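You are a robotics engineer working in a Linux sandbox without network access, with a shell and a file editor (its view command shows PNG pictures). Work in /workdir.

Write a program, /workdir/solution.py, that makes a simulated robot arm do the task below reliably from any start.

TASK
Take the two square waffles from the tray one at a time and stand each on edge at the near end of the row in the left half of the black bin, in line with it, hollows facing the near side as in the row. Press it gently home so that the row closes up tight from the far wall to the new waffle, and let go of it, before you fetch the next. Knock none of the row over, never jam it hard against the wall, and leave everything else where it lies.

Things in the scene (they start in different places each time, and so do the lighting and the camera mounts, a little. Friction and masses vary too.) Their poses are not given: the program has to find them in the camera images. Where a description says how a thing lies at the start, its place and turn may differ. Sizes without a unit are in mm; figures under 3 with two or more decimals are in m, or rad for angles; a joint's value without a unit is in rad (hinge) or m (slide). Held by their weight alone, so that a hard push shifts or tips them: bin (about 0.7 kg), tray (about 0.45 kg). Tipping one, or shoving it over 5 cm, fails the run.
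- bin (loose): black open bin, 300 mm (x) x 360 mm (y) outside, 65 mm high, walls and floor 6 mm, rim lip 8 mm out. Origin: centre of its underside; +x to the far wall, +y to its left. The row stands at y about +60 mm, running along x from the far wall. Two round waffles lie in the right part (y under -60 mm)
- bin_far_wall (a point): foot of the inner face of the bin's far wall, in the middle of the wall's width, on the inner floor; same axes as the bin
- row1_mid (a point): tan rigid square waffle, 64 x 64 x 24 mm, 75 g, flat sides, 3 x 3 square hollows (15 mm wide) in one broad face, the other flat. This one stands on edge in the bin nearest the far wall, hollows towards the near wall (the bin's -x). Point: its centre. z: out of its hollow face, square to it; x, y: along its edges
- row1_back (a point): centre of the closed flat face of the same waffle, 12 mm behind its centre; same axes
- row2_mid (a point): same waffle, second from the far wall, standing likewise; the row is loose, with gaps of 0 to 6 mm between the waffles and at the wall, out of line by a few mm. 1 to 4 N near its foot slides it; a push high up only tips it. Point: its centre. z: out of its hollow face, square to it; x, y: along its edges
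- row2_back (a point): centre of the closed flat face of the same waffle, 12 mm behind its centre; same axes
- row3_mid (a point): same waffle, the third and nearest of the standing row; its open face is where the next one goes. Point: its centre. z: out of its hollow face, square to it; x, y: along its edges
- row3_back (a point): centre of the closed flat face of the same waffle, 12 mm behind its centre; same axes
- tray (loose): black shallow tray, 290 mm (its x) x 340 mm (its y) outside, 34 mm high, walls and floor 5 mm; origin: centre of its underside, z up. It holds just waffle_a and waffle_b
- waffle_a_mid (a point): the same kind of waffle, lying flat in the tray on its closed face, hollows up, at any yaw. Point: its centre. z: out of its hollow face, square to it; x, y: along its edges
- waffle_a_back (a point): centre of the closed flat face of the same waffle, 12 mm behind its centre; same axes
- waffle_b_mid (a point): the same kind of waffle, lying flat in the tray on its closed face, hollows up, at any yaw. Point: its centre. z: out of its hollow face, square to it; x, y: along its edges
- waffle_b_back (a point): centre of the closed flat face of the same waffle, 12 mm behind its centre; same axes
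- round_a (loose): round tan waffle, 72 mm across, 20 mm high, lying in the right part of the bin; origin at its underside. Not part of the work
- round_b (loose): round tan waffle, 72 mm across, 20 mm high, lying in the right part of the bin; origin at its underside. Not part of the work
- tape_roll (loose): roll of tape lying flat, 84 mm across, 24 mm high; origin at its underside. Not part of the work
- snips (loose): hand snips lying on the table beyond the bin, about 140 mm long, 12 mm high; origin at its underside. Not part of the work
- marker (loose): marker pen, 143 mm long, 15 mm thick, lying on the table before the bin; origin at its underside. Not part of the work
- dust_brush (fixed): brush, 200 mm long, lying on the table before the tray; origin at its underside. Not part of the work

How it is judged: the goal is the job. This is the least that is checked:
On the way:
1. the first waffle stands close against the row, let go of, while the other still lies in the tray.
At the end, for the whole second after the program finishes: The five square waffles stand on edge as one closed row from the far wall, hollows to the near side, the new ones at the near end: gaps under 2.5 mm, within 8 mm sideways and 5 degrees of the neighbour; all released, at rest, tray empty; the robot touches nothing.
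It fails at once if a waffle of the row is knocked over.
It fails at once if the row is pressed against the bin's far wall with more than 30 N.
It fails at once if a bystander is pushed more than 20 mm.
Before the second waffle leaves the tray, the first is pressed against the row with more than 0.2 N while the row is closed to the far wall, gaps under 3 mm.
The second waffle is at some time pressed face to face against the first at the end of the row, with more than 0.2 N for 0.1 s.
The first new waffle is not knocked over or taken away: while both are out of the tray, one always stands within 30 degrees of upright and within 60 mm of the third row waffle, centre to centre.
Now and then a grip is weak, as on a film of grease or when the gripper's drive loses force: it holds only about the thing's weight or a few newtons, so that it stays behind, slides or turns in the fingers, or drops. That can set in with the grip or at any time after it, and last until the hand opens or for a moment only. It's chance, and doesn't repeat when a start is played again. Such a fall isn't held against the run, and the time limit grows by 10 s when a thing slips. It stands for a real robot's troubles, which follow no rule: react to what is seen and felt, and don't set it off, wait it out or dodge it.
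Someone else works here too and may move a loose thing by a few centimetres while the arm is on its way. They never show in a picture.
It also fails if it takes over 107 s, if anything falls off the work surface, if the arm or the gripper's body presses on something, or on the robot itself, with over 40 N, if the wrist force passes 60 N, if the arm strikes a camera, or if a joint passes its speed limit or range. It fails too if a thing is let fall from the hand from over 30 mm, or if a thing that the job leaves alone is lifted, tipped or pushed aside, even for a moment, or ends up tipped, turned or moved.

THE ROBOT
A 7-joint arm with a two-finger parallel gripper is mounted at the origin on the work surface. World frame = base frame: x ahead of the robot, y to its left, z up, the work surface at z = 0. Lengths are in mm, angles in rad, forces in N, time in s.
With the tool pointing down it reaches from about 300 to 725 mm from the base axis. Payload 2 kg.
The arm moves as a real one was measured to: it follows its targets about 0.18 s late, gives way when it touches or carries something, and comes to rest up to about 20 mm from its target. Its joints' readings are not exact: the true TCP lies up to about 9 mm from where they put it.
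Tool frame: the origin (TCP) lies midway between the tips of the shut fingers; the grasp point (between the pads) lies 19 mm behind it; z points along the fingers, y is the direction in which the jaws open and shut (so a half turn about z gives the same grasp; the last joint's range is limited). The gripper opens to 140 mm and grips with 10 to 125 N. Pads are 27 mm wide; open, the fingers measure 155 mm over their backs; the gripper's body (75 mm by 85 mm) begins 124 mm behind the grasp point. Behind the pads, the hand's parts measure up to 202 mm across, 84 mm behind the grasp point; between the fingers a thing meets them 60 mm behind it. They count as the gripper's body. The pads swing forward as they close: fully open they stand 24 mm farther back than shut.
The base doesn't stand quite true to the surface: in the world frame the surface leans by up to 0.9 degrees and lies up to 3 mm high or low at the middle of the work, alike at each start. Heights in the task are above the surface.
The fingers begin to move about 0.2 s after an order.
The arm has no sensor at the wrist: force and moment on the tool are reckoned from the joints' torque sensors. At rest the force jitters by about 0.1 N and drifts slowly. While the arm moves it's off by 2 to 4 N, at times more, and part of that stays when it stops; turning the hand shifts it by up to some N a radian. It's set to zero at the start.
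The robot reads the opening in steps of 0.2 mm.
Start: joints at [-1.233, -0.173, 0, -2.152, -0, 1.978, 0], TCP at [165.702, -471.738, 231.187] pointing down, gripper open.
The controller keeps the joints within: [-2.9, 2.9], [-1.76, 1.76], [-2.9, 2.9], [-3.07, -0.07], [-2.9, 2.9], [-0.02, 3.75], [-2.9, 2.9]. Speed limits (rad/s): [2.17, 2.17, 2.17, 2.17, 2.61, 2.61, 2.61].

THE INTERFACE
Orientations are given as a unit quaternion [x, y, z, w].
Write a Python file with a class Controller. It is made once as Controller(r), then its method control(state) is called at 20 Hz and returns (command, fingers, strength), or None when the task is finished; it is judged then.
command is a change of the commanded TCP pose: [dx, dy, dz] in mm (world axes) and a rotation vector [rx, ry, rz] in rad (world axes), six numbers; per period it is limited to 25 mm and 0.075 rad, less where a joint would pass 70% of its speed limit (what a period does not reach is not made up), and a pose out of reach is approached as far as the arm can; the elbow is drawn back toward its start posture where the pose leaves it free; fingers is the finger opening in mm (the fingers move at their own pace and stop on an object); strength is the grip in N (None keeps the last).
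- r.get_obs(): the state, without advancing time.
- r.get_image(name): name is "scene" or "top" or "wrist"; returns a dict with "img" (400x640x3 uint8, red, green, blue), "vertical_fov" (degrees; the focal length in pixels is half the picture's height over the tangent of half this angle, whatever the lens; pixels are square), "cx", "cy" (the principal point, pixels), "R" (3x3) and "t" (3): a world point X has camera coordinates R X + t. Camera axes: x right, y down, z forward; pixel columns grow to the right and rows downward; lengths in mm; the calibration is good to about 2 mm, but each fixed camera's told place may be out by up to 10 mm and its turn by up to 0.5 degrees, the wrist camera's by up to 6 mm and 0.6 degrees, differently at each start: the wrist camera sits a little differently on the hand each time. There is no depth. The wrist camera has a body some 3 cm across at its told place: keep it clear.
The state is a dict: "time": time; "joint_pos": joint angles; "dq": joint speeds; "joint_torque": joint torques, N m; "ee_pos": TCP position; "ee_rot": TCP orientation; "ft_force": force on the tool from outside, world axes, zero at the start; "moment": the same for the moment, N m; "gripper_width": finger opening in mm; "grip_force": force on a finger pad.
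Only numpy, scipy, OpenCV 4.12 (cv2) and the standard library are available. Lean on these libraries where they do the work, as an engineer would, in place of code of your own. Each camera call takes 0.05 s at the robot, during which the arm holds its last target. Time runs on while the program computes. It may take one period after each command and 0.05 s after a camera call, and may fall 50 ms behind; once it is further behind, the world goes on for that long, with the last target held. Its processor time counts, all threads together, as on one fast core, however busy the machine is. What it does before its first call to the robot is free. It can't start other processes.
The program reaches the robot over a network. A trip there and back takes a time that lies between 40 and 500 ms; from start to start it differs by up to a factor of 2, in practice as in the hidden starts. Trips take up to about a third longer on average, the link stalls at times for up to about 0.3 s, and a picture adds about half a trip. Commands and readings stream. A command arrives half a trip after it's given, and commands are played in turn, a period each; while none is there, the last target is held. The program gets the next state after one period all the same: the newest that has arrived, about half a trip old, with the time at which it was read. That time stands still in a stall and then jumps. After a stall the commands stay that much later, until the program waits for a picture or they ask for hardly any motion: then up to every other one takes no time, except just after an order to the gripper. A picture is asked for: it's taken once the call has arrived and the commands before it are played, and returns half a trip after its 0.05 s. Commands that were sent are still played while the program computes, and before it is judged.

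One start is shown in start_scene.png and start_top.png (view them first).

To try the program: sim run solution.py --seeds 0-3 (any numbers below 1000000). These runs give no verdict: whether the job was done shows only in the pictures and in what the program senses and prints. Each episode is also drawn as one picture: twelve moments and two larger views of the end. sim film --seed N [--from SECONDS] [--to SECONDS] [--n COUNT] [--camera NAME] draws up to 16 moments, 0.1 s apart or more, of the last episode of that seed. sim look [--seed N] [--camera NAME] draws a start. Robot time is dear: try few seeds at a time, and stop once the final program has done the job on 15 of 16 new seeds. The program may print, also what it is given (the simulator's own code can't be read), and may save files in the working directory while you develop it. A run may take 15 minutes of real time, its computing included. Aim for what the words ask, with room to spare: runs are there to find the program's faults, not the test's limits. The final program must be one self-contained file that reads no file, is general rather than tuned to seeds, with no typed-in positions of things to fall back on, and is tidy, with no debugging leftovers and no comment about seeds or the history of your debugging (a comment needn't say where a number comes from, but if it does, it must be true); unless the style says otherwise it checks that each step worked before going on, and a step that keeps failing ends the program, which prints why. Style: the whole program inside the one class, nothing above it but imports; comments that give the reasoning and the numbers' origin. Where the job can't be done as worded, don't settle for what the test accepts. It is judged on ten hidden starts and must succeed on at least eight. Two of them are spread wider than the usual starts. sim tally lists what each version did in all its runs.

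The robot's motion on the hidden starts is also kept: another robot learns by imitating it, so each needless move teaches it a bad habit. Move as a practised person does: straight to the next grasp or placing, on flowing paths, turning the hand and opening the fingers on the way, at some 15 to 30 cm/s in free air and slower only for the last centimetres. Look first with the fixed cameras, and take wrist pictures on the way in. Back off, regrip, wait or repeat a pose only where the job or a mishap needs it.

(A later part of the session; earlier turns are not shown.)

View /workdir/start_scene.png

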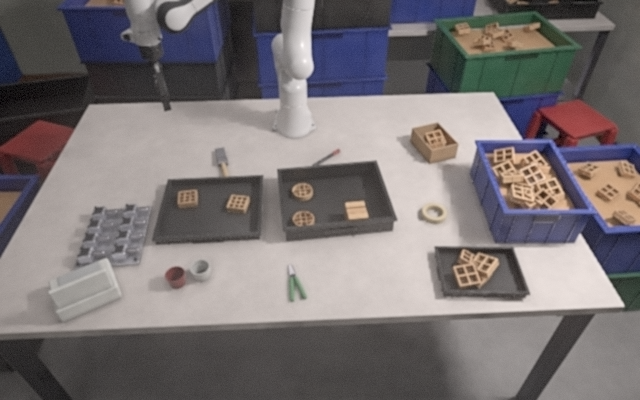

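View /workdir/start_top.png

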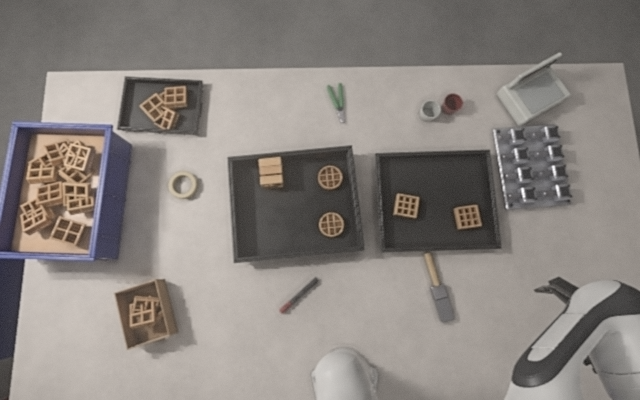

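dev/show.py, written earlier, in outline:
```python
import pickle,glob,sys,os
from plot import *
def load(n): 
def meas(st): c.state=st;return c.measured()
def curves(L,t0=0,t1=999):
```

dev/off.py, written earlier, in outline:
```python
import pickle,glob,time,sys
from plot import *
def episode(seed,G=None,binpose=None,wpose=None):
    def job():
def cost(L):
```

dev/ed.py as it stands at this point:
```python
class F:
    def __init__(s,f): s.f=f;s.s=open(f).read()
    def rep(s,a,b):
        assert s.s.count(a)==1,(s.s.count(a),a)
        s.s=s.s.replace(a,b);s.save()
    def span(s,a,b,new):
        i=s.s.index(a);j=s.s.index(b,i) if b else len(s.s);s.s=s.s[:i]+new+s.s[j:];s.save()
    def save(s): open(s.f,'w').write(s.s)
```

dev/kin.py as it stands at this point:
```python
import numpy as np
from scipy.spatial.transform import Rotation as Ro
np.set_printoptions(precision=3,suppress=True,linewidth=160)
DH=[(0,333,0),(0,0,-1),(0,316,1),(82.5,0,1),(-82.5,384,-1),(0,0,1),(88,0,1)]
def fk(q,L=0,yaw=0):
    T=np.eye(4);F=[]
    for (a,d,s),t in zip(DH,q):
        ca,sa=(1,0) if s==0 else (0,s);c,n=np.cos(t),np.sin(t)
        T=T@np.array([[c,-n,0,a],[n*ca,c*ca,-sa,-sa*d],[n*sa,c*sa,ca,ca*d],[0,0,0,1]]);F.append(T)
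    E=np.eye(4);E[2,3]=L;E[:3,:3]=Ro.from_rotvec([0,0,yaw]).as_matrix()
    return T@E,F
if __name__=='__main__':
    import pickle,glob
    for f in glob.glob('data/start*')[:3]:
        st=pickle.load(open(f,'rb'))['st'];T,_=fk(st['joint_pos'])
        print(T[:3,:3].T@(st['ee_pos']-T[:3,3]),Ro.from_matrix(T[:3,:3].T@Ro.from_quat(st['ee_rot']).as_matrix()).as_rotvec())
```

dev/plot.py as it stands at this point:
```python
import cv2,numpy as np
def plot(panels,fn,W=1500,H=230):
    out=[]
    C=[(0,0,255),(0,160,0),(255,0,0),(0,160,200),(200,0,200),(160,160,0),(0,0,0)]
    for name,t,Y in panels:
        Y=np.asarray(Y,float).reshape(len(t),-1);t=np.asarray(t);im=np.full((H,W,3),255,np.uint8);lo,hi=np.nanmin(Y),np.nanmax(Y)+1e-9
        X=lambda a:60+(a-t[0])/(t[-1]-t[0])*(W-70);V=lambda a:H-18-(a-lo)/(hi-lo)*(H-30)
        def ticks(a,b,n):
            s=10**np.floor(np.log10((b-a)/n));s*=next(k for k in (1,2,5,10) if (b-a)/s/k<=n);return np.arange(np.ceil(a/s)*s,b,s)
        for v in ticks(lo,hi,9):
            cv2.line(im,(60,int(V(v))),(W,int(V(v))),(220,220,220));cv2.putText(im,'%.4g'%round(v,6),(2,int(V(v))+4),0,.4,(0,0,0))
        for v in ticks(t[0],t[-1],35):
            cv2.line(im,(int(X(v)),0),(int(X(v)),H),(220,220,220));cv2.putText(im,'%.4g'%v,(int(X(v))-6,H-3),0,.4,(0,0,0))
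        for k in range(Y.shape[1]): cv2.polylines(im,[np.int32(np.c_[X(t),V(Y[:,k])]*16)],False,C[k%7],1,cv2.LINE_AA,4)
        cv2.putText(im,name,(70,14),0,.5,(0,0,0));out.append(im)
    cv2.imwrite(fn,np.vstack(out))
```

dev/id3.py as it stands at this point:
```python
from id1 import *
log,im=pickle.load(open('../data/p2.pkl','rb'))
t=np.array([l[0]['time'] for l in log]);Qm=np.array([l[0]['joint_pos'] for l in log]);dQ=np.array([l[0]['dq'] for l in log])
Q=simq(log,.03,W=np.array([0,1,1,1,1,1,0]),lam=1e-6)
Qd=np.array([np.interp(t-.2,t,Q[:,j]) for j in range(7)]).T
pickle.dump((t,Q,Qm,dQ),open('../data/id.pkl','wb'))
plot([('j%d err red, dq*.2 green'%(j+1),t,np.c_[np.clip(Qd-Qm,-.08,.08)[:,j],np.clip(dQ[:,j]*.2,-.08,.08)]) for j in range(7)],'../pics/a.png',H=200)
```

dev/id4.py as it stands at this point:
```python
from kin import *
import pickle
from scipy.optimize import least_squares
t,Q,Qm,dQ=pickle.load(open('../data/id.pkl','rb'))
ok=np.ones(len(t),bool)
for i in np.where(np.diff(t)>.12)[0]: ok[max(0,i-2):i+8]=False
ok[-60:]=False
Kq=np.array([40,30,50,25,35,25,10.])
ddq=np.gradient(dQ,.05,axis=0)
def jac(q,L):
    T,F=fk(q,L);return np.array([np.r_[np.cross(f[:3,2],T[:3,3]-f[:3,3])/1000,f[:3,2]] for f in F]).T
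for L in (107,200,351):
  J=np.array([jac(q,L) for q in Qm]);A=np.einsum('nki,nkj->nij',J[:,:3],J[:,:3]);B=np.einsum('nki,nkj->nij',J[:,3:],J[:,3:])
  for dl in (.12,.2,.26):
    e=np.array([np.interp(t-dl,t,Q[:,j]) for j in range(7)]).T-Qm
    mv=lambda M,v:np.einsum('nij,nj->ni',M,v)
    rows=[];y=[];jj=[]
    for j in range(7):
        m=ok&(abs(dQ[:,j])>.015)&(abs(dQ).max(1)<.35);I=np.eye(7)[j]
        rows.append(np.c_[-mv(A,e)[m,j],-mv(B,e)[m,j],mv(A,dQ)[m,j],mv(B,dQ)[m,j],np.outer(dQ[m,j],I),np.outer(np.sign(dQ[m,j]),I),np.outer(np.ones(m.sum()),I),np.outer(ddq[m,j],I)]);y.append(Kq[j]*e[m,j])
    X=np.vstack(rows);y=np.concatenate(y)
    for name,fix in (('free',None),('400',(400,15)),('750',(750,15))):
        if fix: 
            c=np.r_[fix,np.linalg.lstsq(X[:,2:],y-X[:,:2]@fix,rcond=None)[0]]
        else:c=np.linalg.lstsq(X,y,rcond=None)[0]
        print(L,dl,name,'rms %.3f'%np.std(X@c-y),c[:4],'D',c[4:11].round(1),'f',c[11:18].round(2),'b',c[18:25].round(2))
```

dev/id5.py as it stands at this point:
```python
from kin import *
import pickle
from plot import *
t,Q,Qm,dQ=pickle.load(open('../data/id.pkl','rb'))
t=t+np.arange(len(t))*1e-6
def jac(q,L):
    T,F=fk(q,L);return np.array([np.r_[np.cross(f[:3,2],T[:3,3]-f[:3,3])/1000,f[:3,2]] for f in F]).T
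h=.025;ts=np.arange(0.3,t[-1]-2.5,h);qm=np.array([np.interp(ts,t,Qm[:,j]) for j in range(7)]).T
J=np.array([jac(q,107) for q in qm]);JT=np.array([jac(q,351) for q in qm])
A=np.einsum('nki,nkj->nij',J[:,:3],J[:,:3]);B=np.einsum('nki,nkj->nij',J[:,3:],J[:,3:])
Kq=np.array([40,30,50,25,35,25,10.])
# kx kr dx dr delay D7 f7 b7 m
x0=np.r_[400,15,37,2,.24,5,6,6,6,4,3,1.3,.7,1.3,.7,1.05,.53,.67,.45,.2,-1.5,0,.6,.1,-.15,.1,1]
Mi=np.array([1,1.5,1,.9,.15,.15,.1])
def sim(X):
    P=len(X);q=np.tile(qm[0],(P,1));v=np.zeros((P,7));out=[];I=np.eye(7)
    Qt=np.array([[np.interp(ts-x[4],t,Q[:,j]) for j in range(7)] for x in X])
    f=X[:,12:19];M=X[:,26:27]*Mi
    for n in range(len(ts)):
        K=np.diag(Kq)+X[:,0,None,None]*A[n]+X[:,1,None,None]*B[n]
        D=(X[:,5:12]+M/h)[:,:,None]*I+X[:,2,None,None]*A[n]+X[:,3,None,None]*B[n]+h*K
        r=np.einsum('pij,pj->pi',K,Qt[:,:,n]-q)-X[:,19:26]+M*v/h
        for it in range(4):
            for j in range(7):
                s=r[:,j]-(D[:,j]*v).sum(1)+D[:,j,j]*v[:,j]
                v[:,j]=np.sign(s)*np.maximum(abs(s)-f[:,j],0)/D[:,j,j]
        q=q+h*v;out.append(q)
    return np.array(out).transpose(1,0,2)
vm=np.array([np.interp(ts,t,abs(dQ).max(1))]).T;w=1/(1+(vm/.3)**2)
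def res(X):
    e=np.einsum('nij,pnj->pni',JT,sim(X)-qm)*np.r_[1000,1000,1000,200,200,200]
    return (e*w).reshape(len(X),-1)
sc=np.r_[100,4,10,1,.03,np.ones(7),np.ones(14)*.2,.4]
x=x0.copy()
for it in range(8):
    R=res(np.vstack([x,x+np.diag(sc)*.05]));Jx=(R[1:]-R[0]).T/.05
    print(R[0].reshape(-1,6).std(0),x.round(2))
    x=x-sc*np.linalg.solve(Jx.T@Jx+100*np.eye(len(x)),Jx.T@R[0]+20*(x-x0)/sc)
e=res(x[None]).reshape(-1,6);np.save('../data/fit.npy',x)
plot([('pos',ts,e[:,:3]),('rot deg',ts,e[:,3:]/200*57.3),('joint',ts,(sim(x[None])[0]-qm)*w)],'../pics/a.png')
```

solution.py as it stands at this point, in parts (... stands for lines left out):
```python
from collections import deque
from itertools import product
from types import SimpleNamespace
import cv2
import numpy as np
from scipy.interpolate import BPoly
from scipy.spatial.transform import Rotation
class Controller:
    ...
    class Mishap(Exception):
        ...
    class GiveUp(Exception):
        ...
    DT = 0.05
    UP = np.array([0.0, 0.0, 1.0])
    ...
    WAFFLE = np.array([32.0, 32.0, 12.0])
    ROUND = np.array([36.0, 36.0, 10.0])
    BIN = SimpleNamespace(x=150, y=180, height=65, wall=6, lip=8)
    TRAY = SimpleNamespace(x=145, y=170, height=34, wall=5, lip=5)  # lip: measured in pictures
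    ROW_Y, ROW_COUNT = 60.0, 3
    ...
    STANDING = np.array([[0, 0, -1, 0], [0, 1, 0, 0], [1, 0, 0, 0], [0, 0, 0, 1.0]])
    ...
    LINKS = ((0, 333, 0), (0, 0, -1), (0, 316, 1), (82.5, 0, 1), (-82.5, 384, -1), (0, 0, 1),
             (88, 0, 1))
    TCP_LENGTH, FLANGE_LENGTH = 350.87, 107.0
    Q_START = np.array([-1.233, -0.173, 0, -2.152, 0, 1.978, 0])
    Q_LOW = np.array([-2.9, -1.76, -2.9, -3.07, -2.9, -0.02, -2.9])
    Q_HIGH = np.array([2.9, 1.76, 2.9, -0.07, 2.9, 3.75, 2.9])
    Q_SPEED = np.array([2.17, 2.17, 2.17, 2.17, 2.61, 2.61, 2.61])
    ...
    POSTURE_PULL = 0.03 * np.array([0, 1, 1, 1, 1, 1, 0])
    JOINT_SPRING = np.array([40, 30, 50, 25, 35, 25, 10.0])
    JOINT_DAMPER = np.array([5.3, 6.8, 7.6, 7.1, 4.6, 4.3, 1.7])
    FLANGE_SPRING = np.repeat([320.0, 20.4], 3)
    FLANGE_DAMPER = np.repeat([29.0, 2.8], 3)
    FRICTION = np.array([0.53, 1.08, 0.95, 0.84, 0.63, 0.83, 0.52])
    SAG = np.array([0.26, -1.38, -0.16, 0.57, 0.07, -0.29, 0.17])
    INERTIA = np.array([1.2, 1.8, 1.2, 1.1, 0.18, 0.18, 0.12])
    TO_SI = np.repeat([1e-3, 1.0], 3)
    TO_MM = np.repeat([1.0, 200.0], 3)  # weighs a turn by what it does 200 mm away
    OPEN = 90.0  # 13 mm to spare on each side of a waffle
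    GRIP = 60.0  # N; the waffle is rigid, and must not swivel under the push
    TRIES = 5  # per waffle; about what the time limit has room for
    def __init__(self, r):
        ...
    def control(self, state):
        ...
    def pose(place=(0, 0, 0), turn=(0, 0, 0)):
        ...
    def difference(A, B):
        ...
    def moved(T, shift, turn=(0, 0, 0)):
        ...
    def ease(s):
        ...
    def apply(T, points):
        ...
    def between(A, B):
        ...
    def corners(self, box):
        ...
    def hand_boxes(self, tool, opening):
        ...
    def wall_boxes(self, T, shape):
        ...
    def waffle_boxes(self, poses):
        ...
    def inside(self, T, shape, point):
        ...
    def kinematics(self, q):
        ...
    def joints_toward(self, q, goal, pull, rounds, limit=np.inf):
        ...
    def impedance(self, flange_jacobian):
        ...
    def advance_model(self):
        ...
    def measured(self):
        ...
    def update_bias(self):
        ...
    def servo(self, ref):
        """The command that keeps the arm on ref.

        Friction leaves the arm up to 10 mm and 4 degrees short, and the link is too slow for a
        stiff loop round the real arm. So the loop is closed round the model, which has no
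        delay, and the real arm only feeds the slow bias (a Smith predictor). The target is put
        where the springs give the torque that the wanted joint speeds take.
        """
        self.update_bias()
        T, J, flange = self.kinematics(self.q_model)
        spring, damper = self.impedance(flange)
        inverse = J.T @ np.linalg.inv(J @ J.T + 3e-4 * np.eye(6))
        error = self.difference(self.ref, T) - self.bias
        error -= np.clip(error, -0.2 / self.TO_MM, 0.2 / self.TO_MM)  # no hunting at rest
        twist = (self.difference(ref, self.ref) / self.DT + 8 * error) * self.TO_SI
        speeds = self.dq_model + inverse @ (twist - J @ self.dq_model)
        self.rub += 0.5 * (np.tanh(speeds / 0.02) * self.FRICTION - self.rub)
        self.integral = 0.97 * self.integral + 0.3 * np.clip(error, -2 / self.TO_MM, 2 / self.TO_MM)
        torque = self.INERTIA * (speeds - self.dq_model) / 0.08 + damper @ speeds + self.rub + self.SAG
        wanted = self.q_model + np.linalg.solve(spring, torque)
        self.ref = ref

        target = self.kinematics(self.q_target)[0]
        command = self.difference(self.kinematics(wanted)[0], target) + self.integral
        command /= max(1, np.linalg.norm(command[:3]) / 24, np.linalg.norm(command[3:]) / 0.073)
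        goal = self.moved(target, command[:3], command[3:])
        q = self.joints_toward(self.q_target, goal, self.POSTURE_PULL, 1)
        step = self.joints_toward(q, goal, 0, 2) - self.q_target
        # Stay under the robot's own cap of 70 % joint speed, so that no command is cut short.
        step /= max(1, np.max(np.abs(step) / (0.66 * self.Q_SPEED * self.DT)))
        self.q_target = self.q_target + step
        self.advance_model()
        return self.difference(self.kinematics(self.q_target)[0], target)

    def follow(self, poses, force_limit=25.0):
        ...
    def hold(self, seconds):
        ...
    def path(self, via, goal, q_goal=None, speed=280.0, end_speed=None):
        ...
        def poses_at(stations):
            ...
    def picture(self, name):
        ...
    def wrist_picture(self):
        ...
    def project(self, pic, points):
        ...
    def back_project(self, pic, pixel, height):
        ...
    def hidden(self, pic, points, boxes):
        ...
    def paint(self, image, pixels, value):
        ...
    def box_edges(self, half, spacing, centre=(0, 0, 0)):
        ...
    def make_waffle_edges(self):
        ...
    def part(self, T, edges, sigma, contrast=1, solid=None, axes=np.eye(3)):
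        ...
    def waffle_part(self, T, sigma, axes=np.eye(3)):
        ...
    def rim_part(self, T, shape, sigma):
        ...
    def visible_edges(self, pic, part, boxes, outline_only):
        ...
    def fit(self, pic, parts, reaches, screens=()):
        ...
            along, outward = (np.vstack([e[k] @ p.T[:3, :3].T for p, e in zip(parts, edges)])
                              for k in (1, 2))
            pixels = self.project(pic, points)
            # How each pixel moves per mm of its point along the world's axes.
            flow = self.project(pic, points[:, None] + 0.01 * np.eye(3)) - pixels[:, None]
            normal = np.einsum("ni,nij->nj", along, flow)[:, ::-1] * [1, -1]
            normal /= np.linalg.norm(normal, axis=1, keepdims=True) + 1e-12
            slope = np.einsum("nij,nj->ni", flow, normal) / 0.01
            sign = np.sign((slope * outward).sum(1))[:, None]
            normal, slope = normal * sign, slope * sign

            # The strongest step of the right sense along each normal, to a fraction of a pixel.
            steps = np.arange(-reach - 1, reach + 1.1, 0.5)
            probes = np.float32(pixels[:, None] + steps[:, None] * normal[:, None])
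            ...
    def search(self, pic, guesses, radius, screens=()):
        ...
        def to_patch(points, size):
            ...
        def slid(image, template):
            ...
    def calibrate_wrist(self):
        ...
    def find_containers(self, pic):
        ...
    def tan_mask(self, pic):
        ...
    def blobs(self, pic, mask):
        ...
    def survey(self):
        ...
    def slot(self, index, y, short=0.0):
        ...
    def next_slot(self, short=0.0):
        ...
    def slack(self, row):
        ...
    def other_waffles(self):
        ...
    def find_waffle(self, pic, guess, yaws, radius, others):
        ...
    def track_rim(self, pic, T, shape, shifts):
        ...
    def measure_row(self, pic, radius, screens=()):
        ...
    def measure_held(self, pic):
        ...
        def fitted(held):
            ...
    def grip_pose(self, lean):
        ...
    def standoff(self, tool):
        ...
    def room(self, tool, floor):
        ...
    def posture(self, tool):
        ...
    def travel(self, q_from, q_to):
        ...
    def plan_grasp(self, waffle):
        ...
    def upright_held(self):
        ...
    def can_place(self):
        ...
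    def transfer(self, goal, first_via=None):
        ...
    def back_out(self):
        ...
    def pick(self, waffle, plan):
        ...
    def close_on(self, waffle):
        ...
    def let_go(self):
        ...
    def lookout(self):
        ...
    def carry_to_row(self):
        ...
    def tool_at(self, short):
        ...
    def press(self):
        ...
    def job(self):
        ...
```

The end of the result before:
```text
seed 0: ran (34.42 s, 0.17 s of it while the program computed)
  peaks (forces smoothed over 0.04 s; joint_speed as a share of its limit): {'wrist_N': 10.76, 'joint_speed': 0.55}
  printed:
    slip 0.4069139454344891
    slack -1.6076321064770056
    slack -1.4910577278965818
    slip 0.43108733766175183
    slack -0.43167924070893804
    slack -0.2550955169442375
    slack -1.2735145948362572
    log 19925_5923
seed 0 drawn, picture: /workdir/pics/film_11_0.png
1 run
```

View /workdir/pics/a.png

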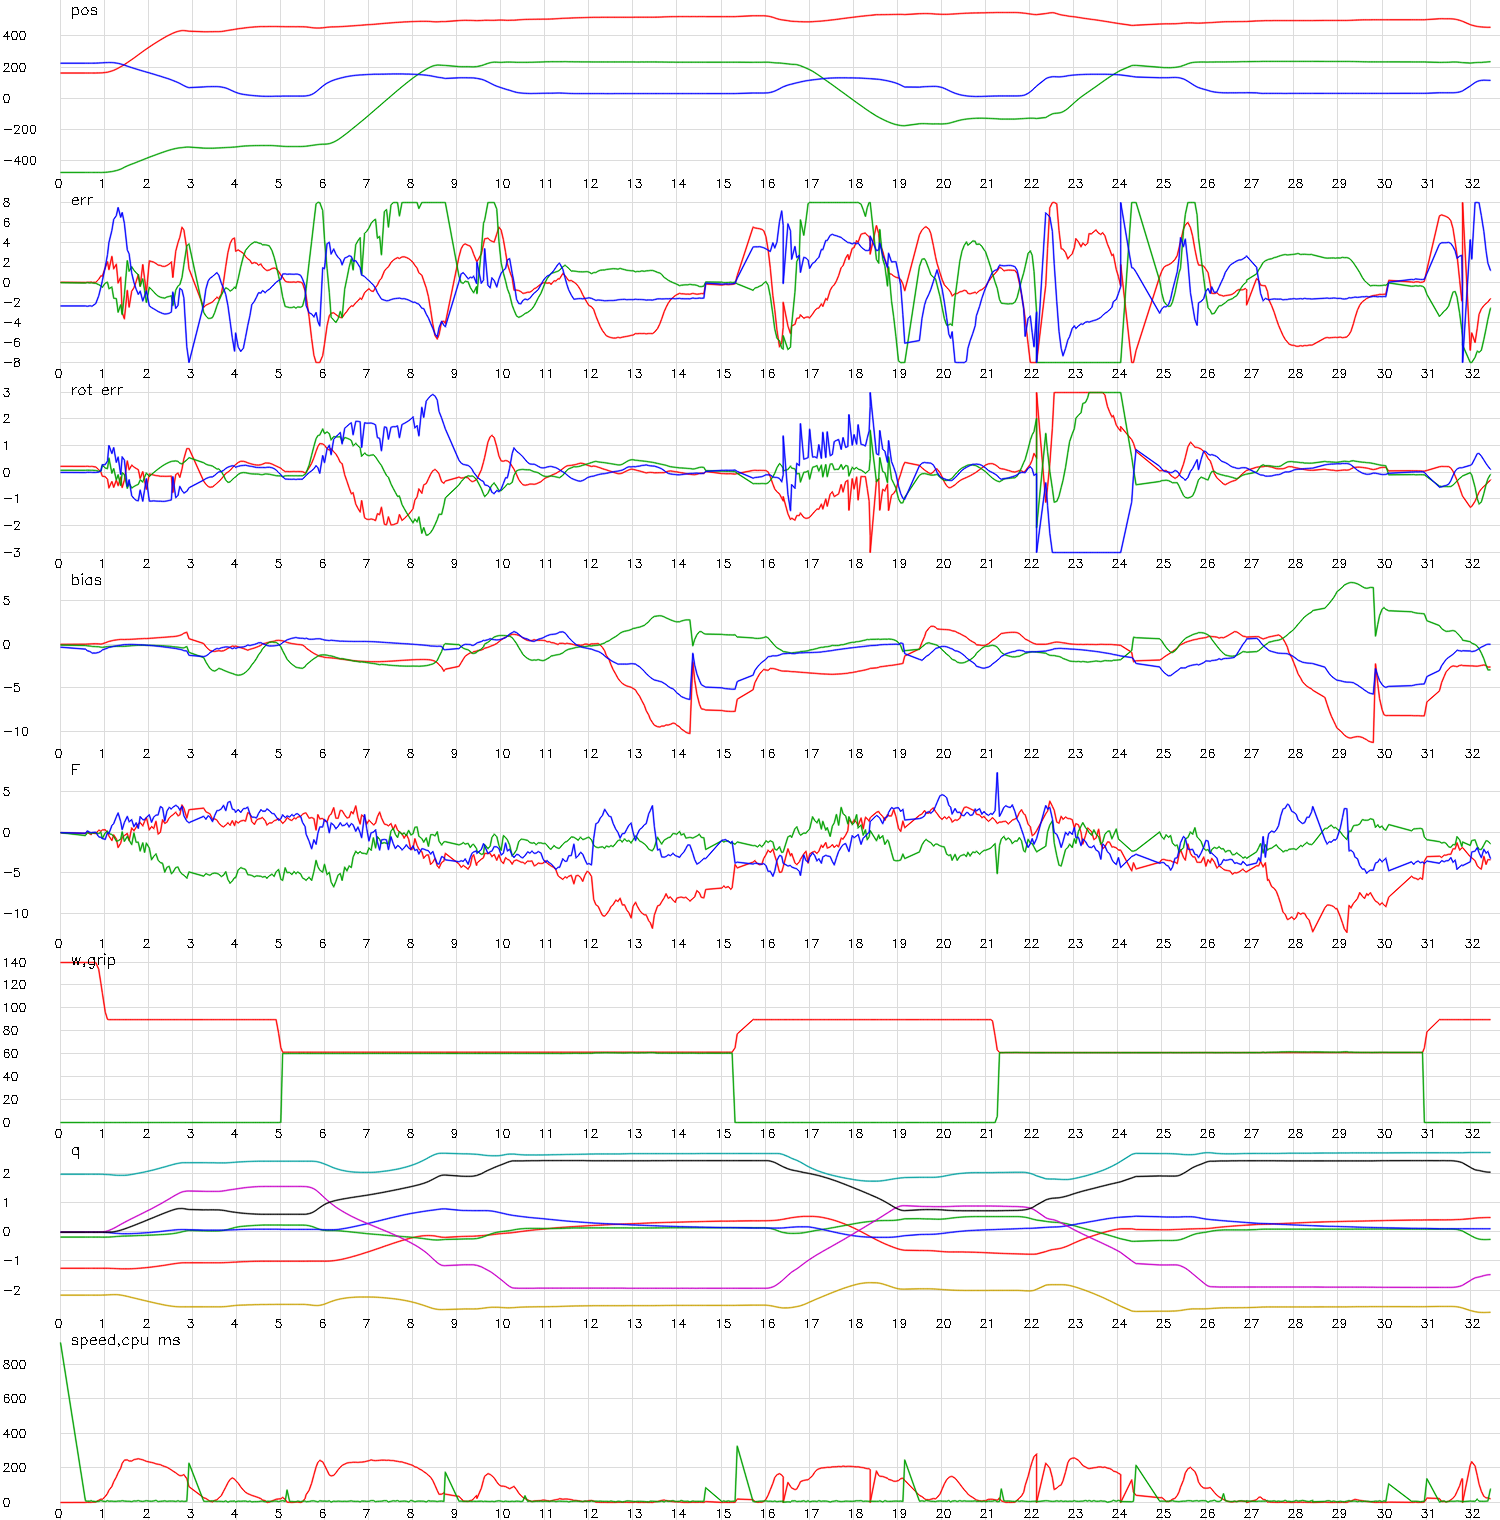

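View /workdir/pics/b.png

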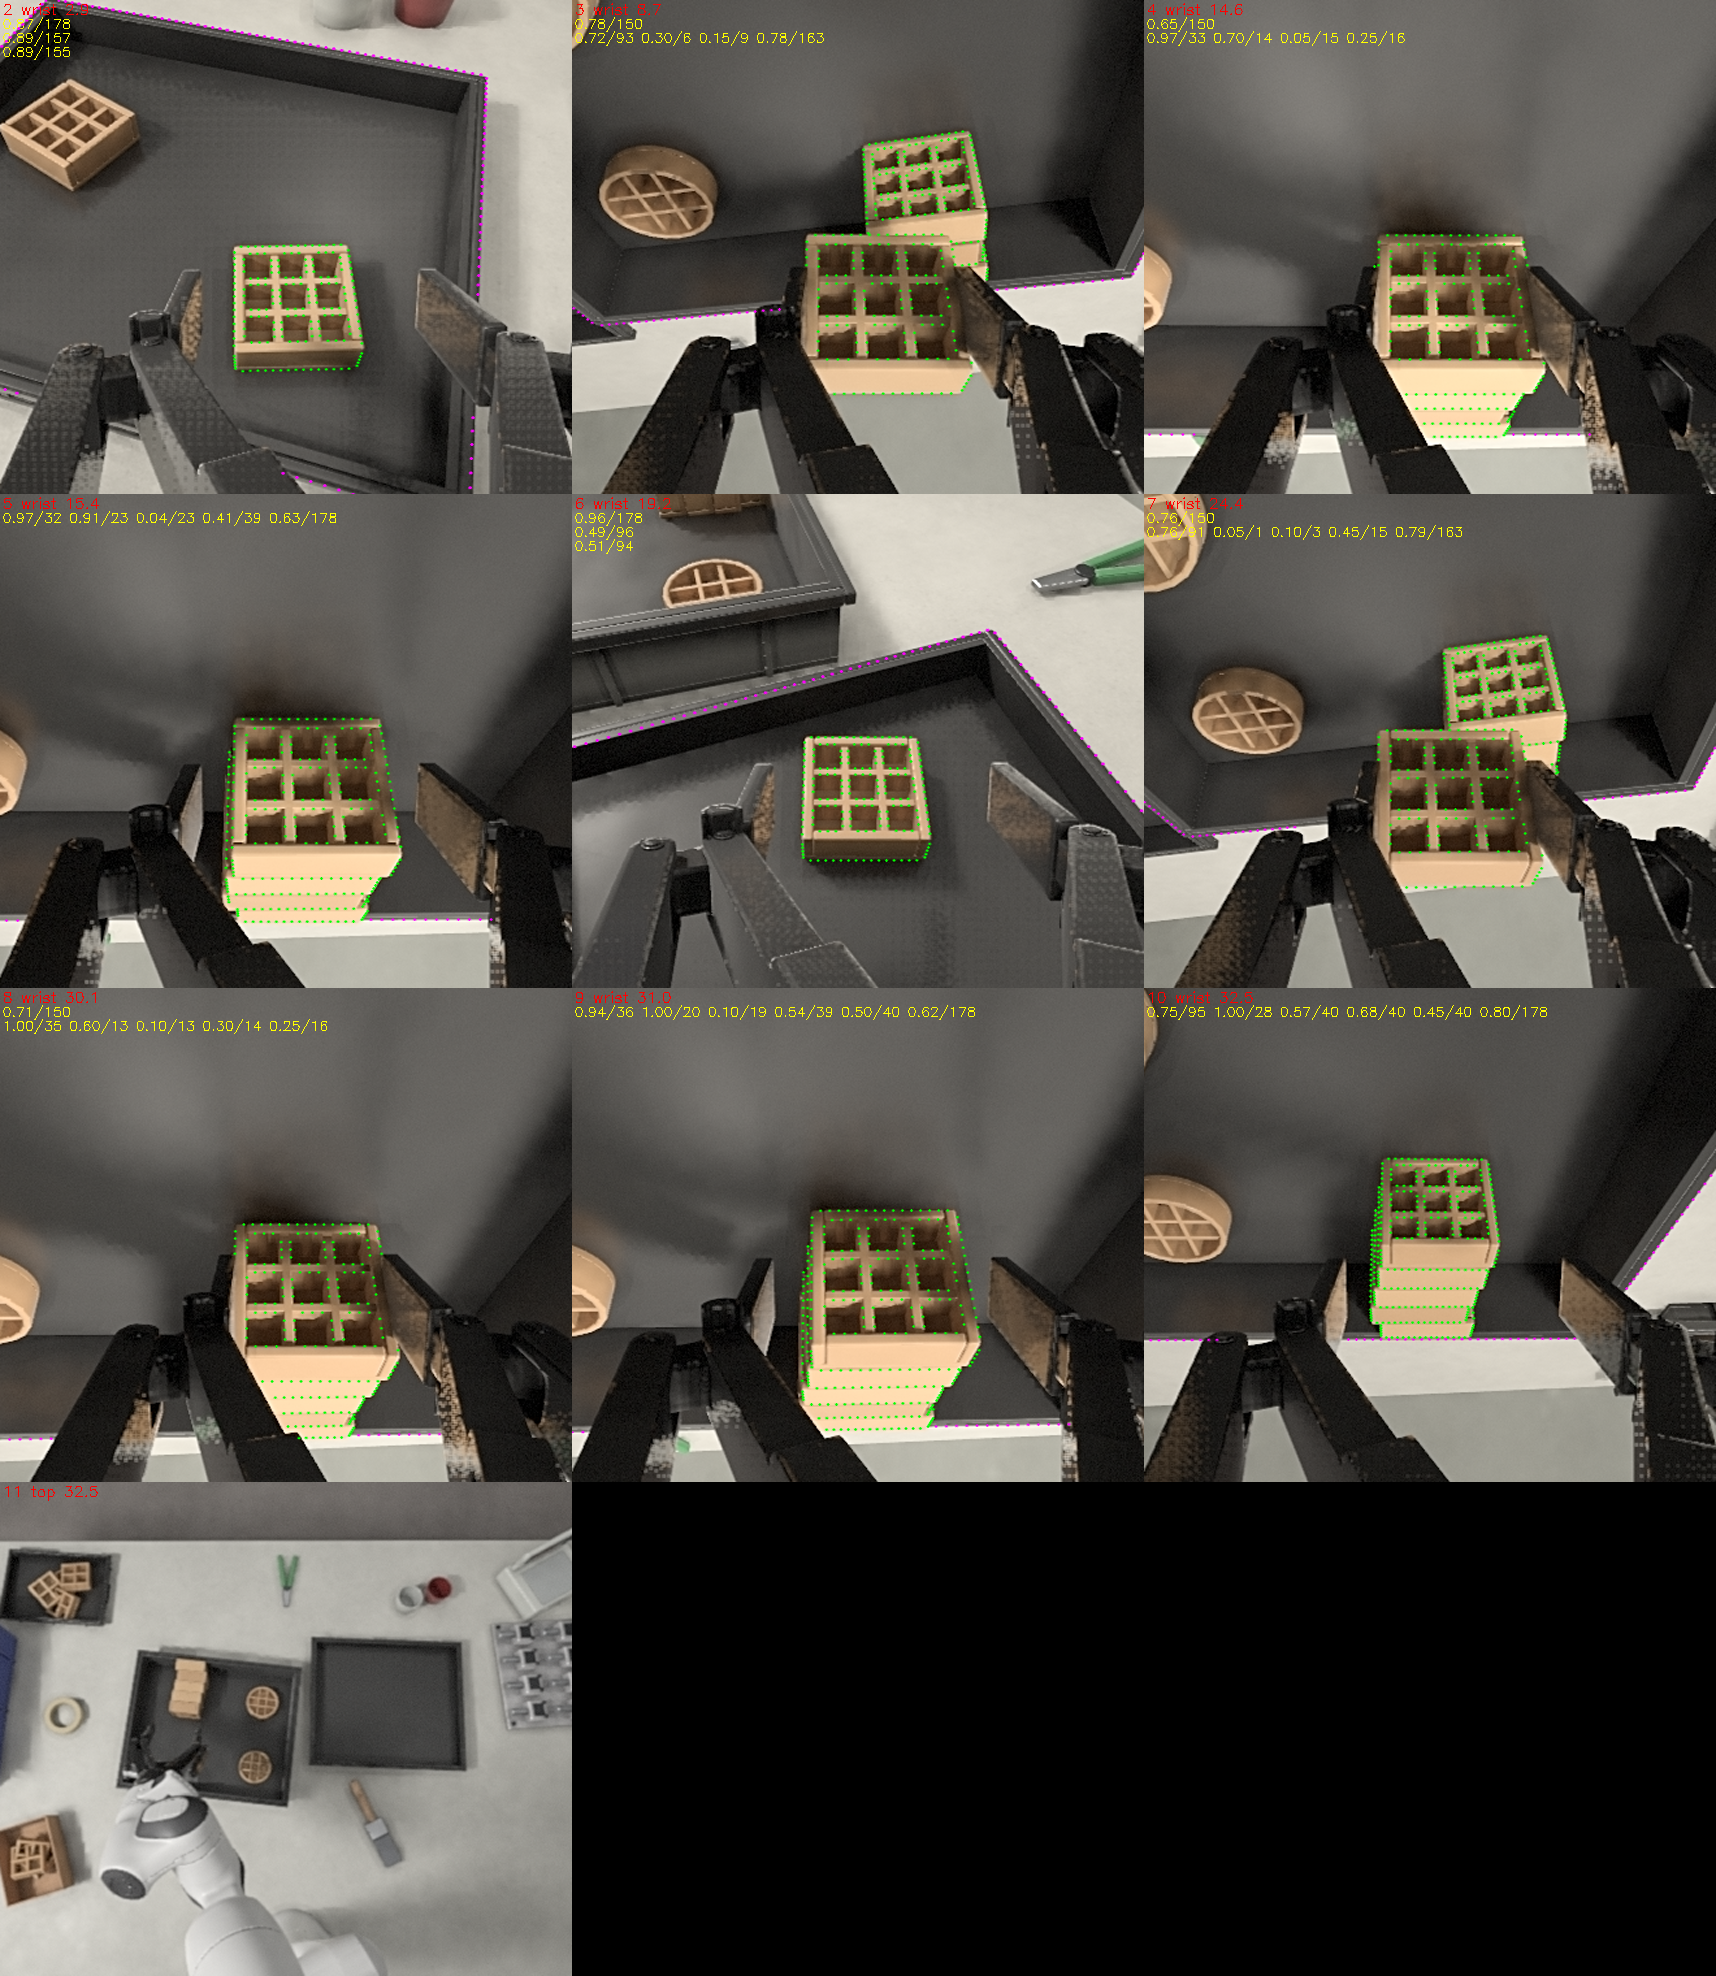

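```bash
cd /workdir/dev; cat > pr.py <<'E'
from show import *
P=[]
for n in sys.argv[1:]:
  L=load(n);K=L['ticks'];ids=[]
  for i,k in enumerate(K):
    if k['mark'] is not None and (K[i-1]['mark'] is None or k['mark'] is not K[i-1]['mark']): ids.append(i)
  for i in ids:
    S=K[i-15:i+100];mk=K[i]['mark'];R=K[i]['bin'][:3,:3];t=np.array([k['st']['time'] for k in S])
    d=np.array([c.difference(meas(k['st']),mk) for k in S]);r=np.array([c.difference(k['ref'],mk)[:3] for k in S])@R
    F=np.array([k['st']['ft_force'] for k in S])@R
    P+=[(n+' pos xyz, ref x',t,np.clip(np.c_[d[:,:3]@R,r[:,0]],-12,8)),('F xyz, pitch deg',t,np.c_[F-F[15:22].mean(0),np.clip(d[:,3:]@R[:,1]*57,-3,3)])]
plot(P,'../pics/a.png',H=min(260,1900//len(P)))
E
python pr.py 19925
```

View /workdir/pics/a.png

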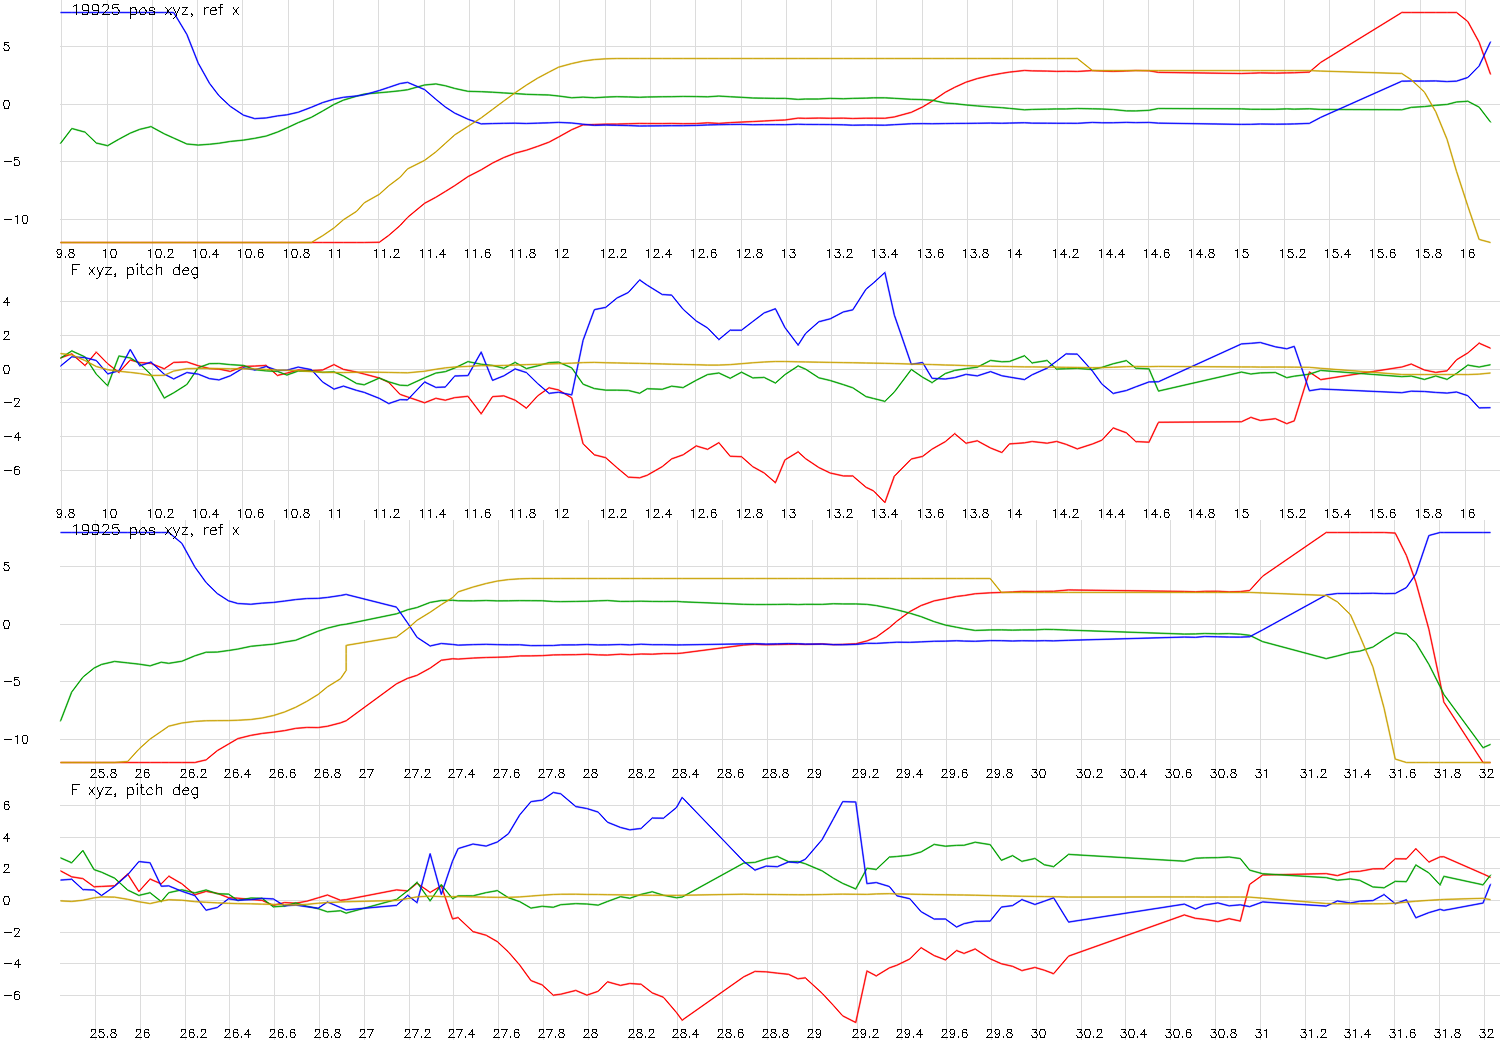

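```bash
cd /workdir/dev; export OPENBLAS_NUM_THREADS=1; cat > off2.py <<'E'
from off import *
from multiprocessing import Pool
if __name__=='__main__':
    with Pool(4) as P: R=P.map(episode,range(8))
    print(np.mean([cost(L) for L in R],0),[abs(L[:,1:4]).max().round(1) for L in R])
    L=R[int(sys.argv[1])];t=np.arange(len(L))*.05
    plot([('e',t,L[:,1:4]),('er',t,L[:,4:7]*57),('cmd',t,L[:,7:10]),('dq',t[1:],np.diff(L[:,13:20],axis=0)*20),('v',t[1:],np.linalg.norm(np.diff(L[:,21:24],axis=0),axis=1)*20)],'../pics/a.png')
E
python off2.py 0
python - <<'E'
from ed import F
f=F('part1.py')
f.span("        speeds = self.dq_model + inverse","        self.ref = ref\n",'''        self.integral = 0.97 * self.integral + 0.3 * np.clip(error, -2 / self.TO_MM, 2 / self.TO_MM)

        # The elbow's swing cannot be commanded: of many swings, take the one the robot will make.
        swing = np.linalg.svd(J)[2][-1]
        rates = swing @ self.dq_model + np.sinh(np.linspace(-3.5, 3.5, 57)) / 50
        speeds = inverse @ twist + np.outer(rates, swing)
        rubs = (self.rub + np.tanh(speeds / 0.02) * self.FRICTION) / 2
        torques = self.INERTIA * (speeds - self.dq_model) / 0.08 + speeds @ damper + rubs + self.SAG
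        targets = self.q_model + np.linalg.solve(spring, torques.T).T
        drawn = self.q_target + self.POSTURE_PULL * (self.Q_START - self.q_target)
        spare = np.linalg.svd(self.kinematics(self.q_target)[1])[2][-1]
        best = np.argmin(np.abs((targets - drawn) @ spare))
        self.rub, wanted = rubs[best], targets[best]
''')
E
cp ../pics/a.png ../pics/b.png; python off2.py 0
```

View /workdir/pics/a.png

```text
[1.52 4.1  2.47 4.23] [np.float64(6.9), np.float64(6.8), np.float64(5.7), np.float64(8.6), np.float64(6.9), np.float64(8.8), np.float64(11.3), np.float64(4.8)]
[1.5  4.09 2.47 4.22] [np.float64(6.8), np.float64(7.1), np.float64(5.7), np.float64(8.4), np.float64(6.8), np.float64(8.9), np.float64(11.2), np.float64(4.8)]
```

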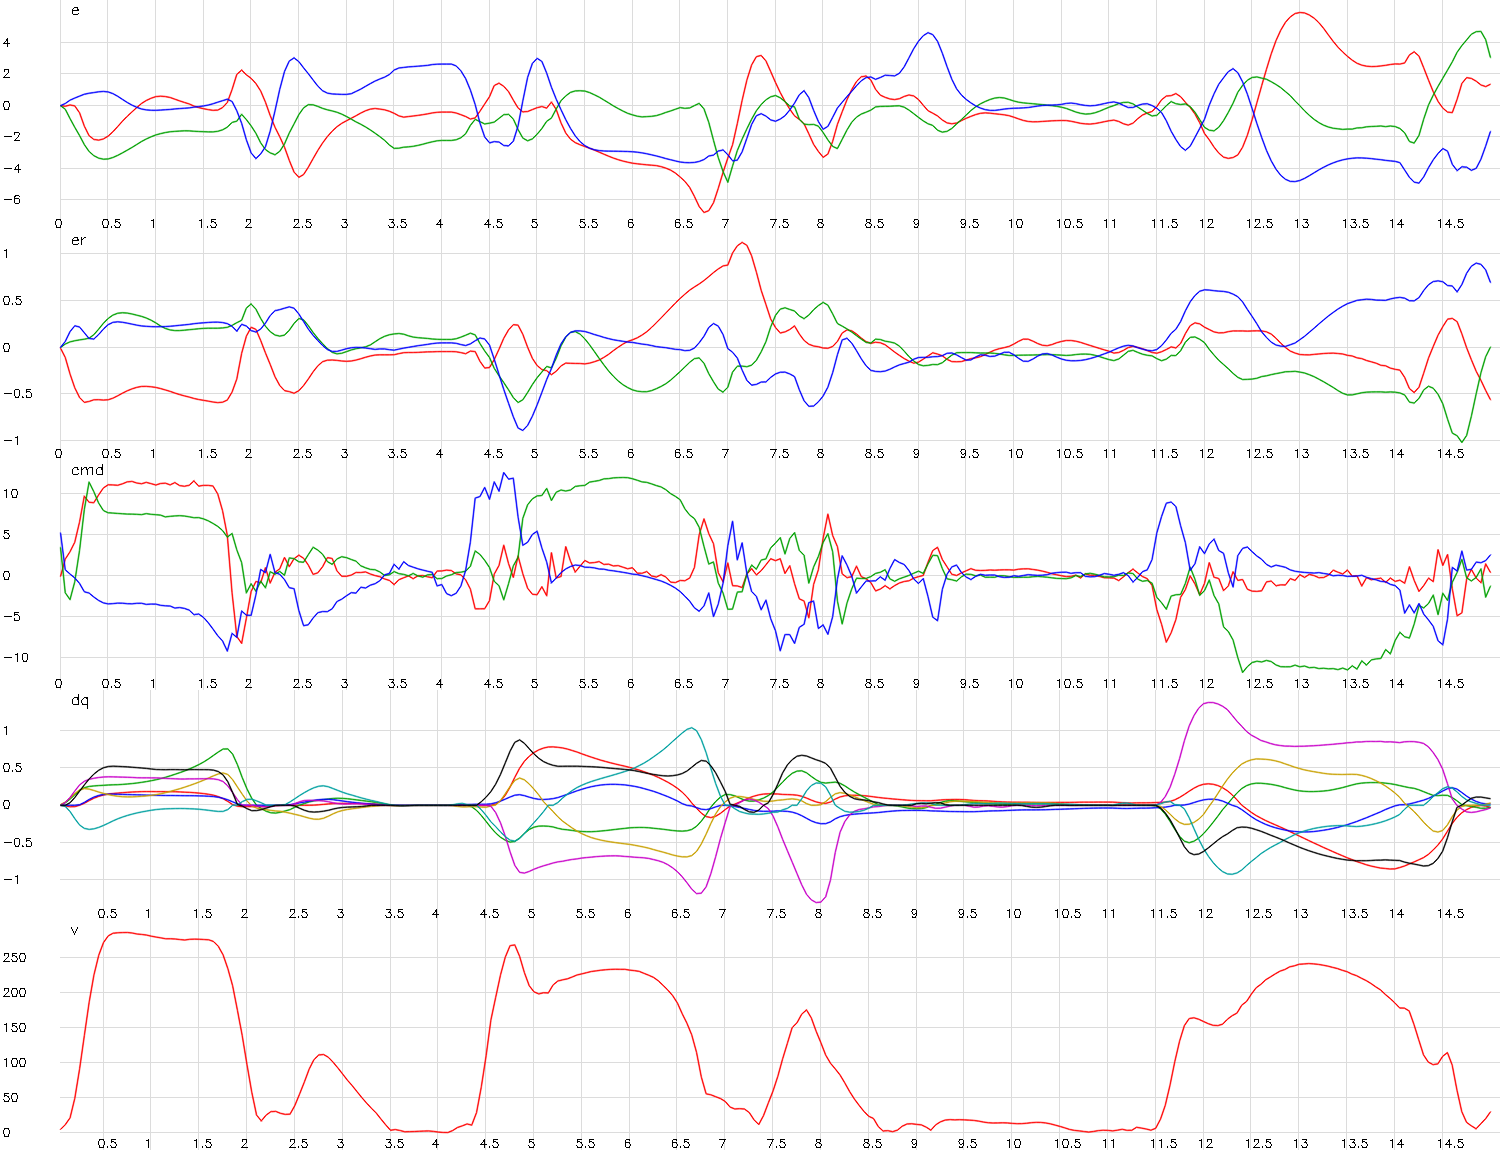

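```bash
cd /workdir/dev; export OPENBLAS_NUM_THREADS=1; python - <<'E'
from ed import F
f=F('part1.py')
f.span("\n        # The elbow's swing cannot","        self.ref = ref\n",'''        speeds = self.dq_model + inverse @ (twist - J @ self.dq_model)
        self.rub = (self.rub + np.tanh(speeds / 0.02) * self.FRICTION) / 2
        torque = self.INERTIA * (speeds - self.dq_model) / 0.08 + damper @ speeds + self.rub + self.SAG
        wanted = self.q_model + np.linalg.solve(spring, torque)
''')
E
cat > id6.py <<'E'
from kin import *
import pickle,glob,sys
from plot import *
def jac(q,L):
    T,F=fk(q,L);return np.array([np.r_[np.cross(f[:3,2],T[:3,3]-f[:3,3])/1000,f[:3,2]] for f in F]).T
def jel(q):
    T,F=fk(q,0);J=np.array([np.cross(f[:3,2],F[3][:3,3]-f[:3,3])/1000 for f in F]).T;J[:,3:]=0;return J
h=.025;Kq=np.array([40,30,50,25,35,25,10.])
sets=[]
t,Q,Qm,dQ=pickle.load(open('../data/id.pkl','rb'));sets.append((t,Q,Qm,dQ,np.ones(len(t))))
for n in sys.argv[1:]:
    K=pickle.load(open(glob.glob('../data/run_%s*'%n)[0],'rb'))['ticks'];g=lambda k:np.array([a['st'][k] for a in K])
    ok=~((g('ee_pos')[:,2]<42)&(g('grip_force')>1));ok=np.convolve(~ok,np.ones(13),'same')==0
    sets.append((g('time'),np.array([a['qt'] for a in K]),g('joint_pos'),g('dq'),ok*1.))
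D=[]
for t,Q,Qm,dQ,ok in sets:
    t=t+np.arange(len(t))*1e-6
    # command clock: even periods, jumping where the program waited
    tc=np.zeros(len(t));gap=np.r_[0,np.where((np.diff(t)>.2)&(np.r_[1,np.diff(t)[:-1]]>.01))[0]+1,len(t)]
    for a,b in zip(gap,gap[1:]): k=np.arange(b-a)*.05;tc[a:b]=k+np.median(t[a:b]-k)
    tc=np.maximum.accumulate(tc)+np.arange(len(t))*1e-6
    tt=np.c_[tc-.05,tc].ravel();QQ=np.stack([np.vstack([Q[:1],Q[:-1]]),Q],1).reshape(-1,7);tt=np.maximum.accumulate(tt)
    ts=np.arange(0.3,t[-1]-2.5,h);qm=np.array([np.interp(ts,t,Qm[:,j]) for j in range(7)]).T
    J=np.array([jac(q,107) for q in qm]);JT=np.array([jac(q,351) for q in qm]);JE=np.array([jel(q) for q in qm])
    e=lambda J:np.einsum('nki,nkj->nij',J,J)
    D.append(dict(t=tt,Q=QQ,ts=ts,qm=qm,JT=JT,A=e(J[:,:3]),B=e(J[:,3:]),E=e(JE),w=np.interp(ts,t,ok),v=np.einsum('nij,nj->ni',JT,np.array([np.interp(ts,t,dQ[:,j]) for j in range(7)]).T)))
x0=np.r_[320,20.4,29,2.8,0,5.3,6.8,7.6,7.1,4.6,4.3,1.7,.53,1.08,.95,.84,.63,.83,.52,.26,-1.38,-.16,.57,.07,-.29,.17, .4,.4,.4,.4,.15,.15,.1, 4,3,[.27]*len(D)]
sc=np.r_[100,4,10,1,1e-3,np.ones(7),np.ones(14)*.2,.3,.3,.3,.3,.05,.05,.05,2,2,[.03]*len(D)]
def sim(X,d,k):
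    P=len(X);q=np.tile(d['qm'][0],(P,1));v=np.zeros((P,7));out=[];I=np.eye(7);A,B,E,ts=d['A'],d['B'],d['E'],d['ts']
    Qt=np.array([[np.interp(ts-x[35+k],d['t'],d['Q'][:,j]) for j in range(7)] for x in X]);f=X[:,12:19];c=lambda i:X[:,i,None,None]
    for n in range(len(ts)):
        M=X[:,26:33,None]*I+c(33)*A[n]+c(34)*E[n]
        K=np.diag(Kq)+c(0)*A[n]+c(1)*B[n];Dm=X[:,5:12,None]*I+M/h+c(2)*A[n]+c(3)*B[n]+h*K
        r=np.einsum('pij,pj->pi',K,Qt[:,:,n]-q)-X[:,19:26]+np.einsum('pij,pj->pi',M,v)/h
        for it in range(6):
            for j in range(7):
                s=r[:,j]-(Dm[:,j]*v).sum(1)+Dm[:,j,j]*v[:,j];v[:,j]=np.sign(s)*np.maximum(abs(s)-f[:,j],0)/Dm[:,j,j]
        q=q+h*v;out.append(q)
    return np.array(out).transpose(1,0,2)
S=np.r_[1000,1000,1000,200,200,200]
def res(X):
    R=[]
    for k,d in enumerate(D):
        e=np.einsum('nij,pnj->pni',d['JT'],sim(X,d,k)-d['qm'])*S;v=d['v']*S
        e=e-v*(e*v).sum(2,keepdims=True)/((v*v).sum(1,keepdims=True)+30**2)   # timing errors act along the track
        R.append((e*d['w'][:,None]).reshape(len(X),-1))
    return np.hstack(R)
x=x0.copy();old=x0.copy();old[26:35]=[1.2,1.8,1.2,1.1,.18,.18,.12,0,0];print('old',res(old[None]).reshape(-1,6).std(0))
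for it in range(7):
    R=res(np.vstack([x,x+np.diag(sc)*.05]));Jx=(R[1:]-R[0]).T/.05;w=1/(1+(R[0]/3)**2)
    print(R[0].reshape(-1,6).std(0))
    x=x-sc*np.linalg.solve(Jx.T*w@Jx+100*np.eye(len(x)),Jx.T@(w*R[0])+30*(x-x0)/sc);x[26:35]=np.maximum(x[26:35],.03)
print(x.round(2).tolist())
e=res(x[None]).reshape(-1,6);t=np.arange(len(e))*h
plot([('pos',t,e[:,:3]),('old',t,res(old[None]).reshape(-1,6)[:,:3])],'../pics/a.png')
E
time python id6.py 19925 19738 19057
```

View /workdir/pics/a.png

```text
old [1.655 2.24  1.748 1.188 1.273 0.875]
[1.461 1.713 1.797 1.144 1.264 0.802]
[1.027 1.207 1.208 0.62  0.871 0.642]
[0.982 1.165 1.148 0.611 0.848 0.635]
[0.965 1.156 1.134 0.612 0.845 0.637]
[0.959 1.15  1.126 0.611 0.843 0.638]
[0.956 1.147 1.122 0.611 0.843 0.64 ]
[0.955 1.144 1.12  0.611 0.843 0.641]
[276.74, 18.45, 20.97, 2.42, 0.0, 6.03, 6.46, 6.44, 5.2, 3.29, 2.36, 0.9, 0.45, 0.93, 0.83, 0.76, 0.63, 0.82, 0.5, 0.15, -1.3, -0.14, 0.45, 0.05, -0.29, 0.15, 0.68, 0.46, 0.55, 0.17, 0.14, 0.13, 0.05, 3.07, 4.66, 0.3, 0.31, 0.26, 0.26]

real	1m6.515s
user	1m5.489s
sys	0m0.530s
```

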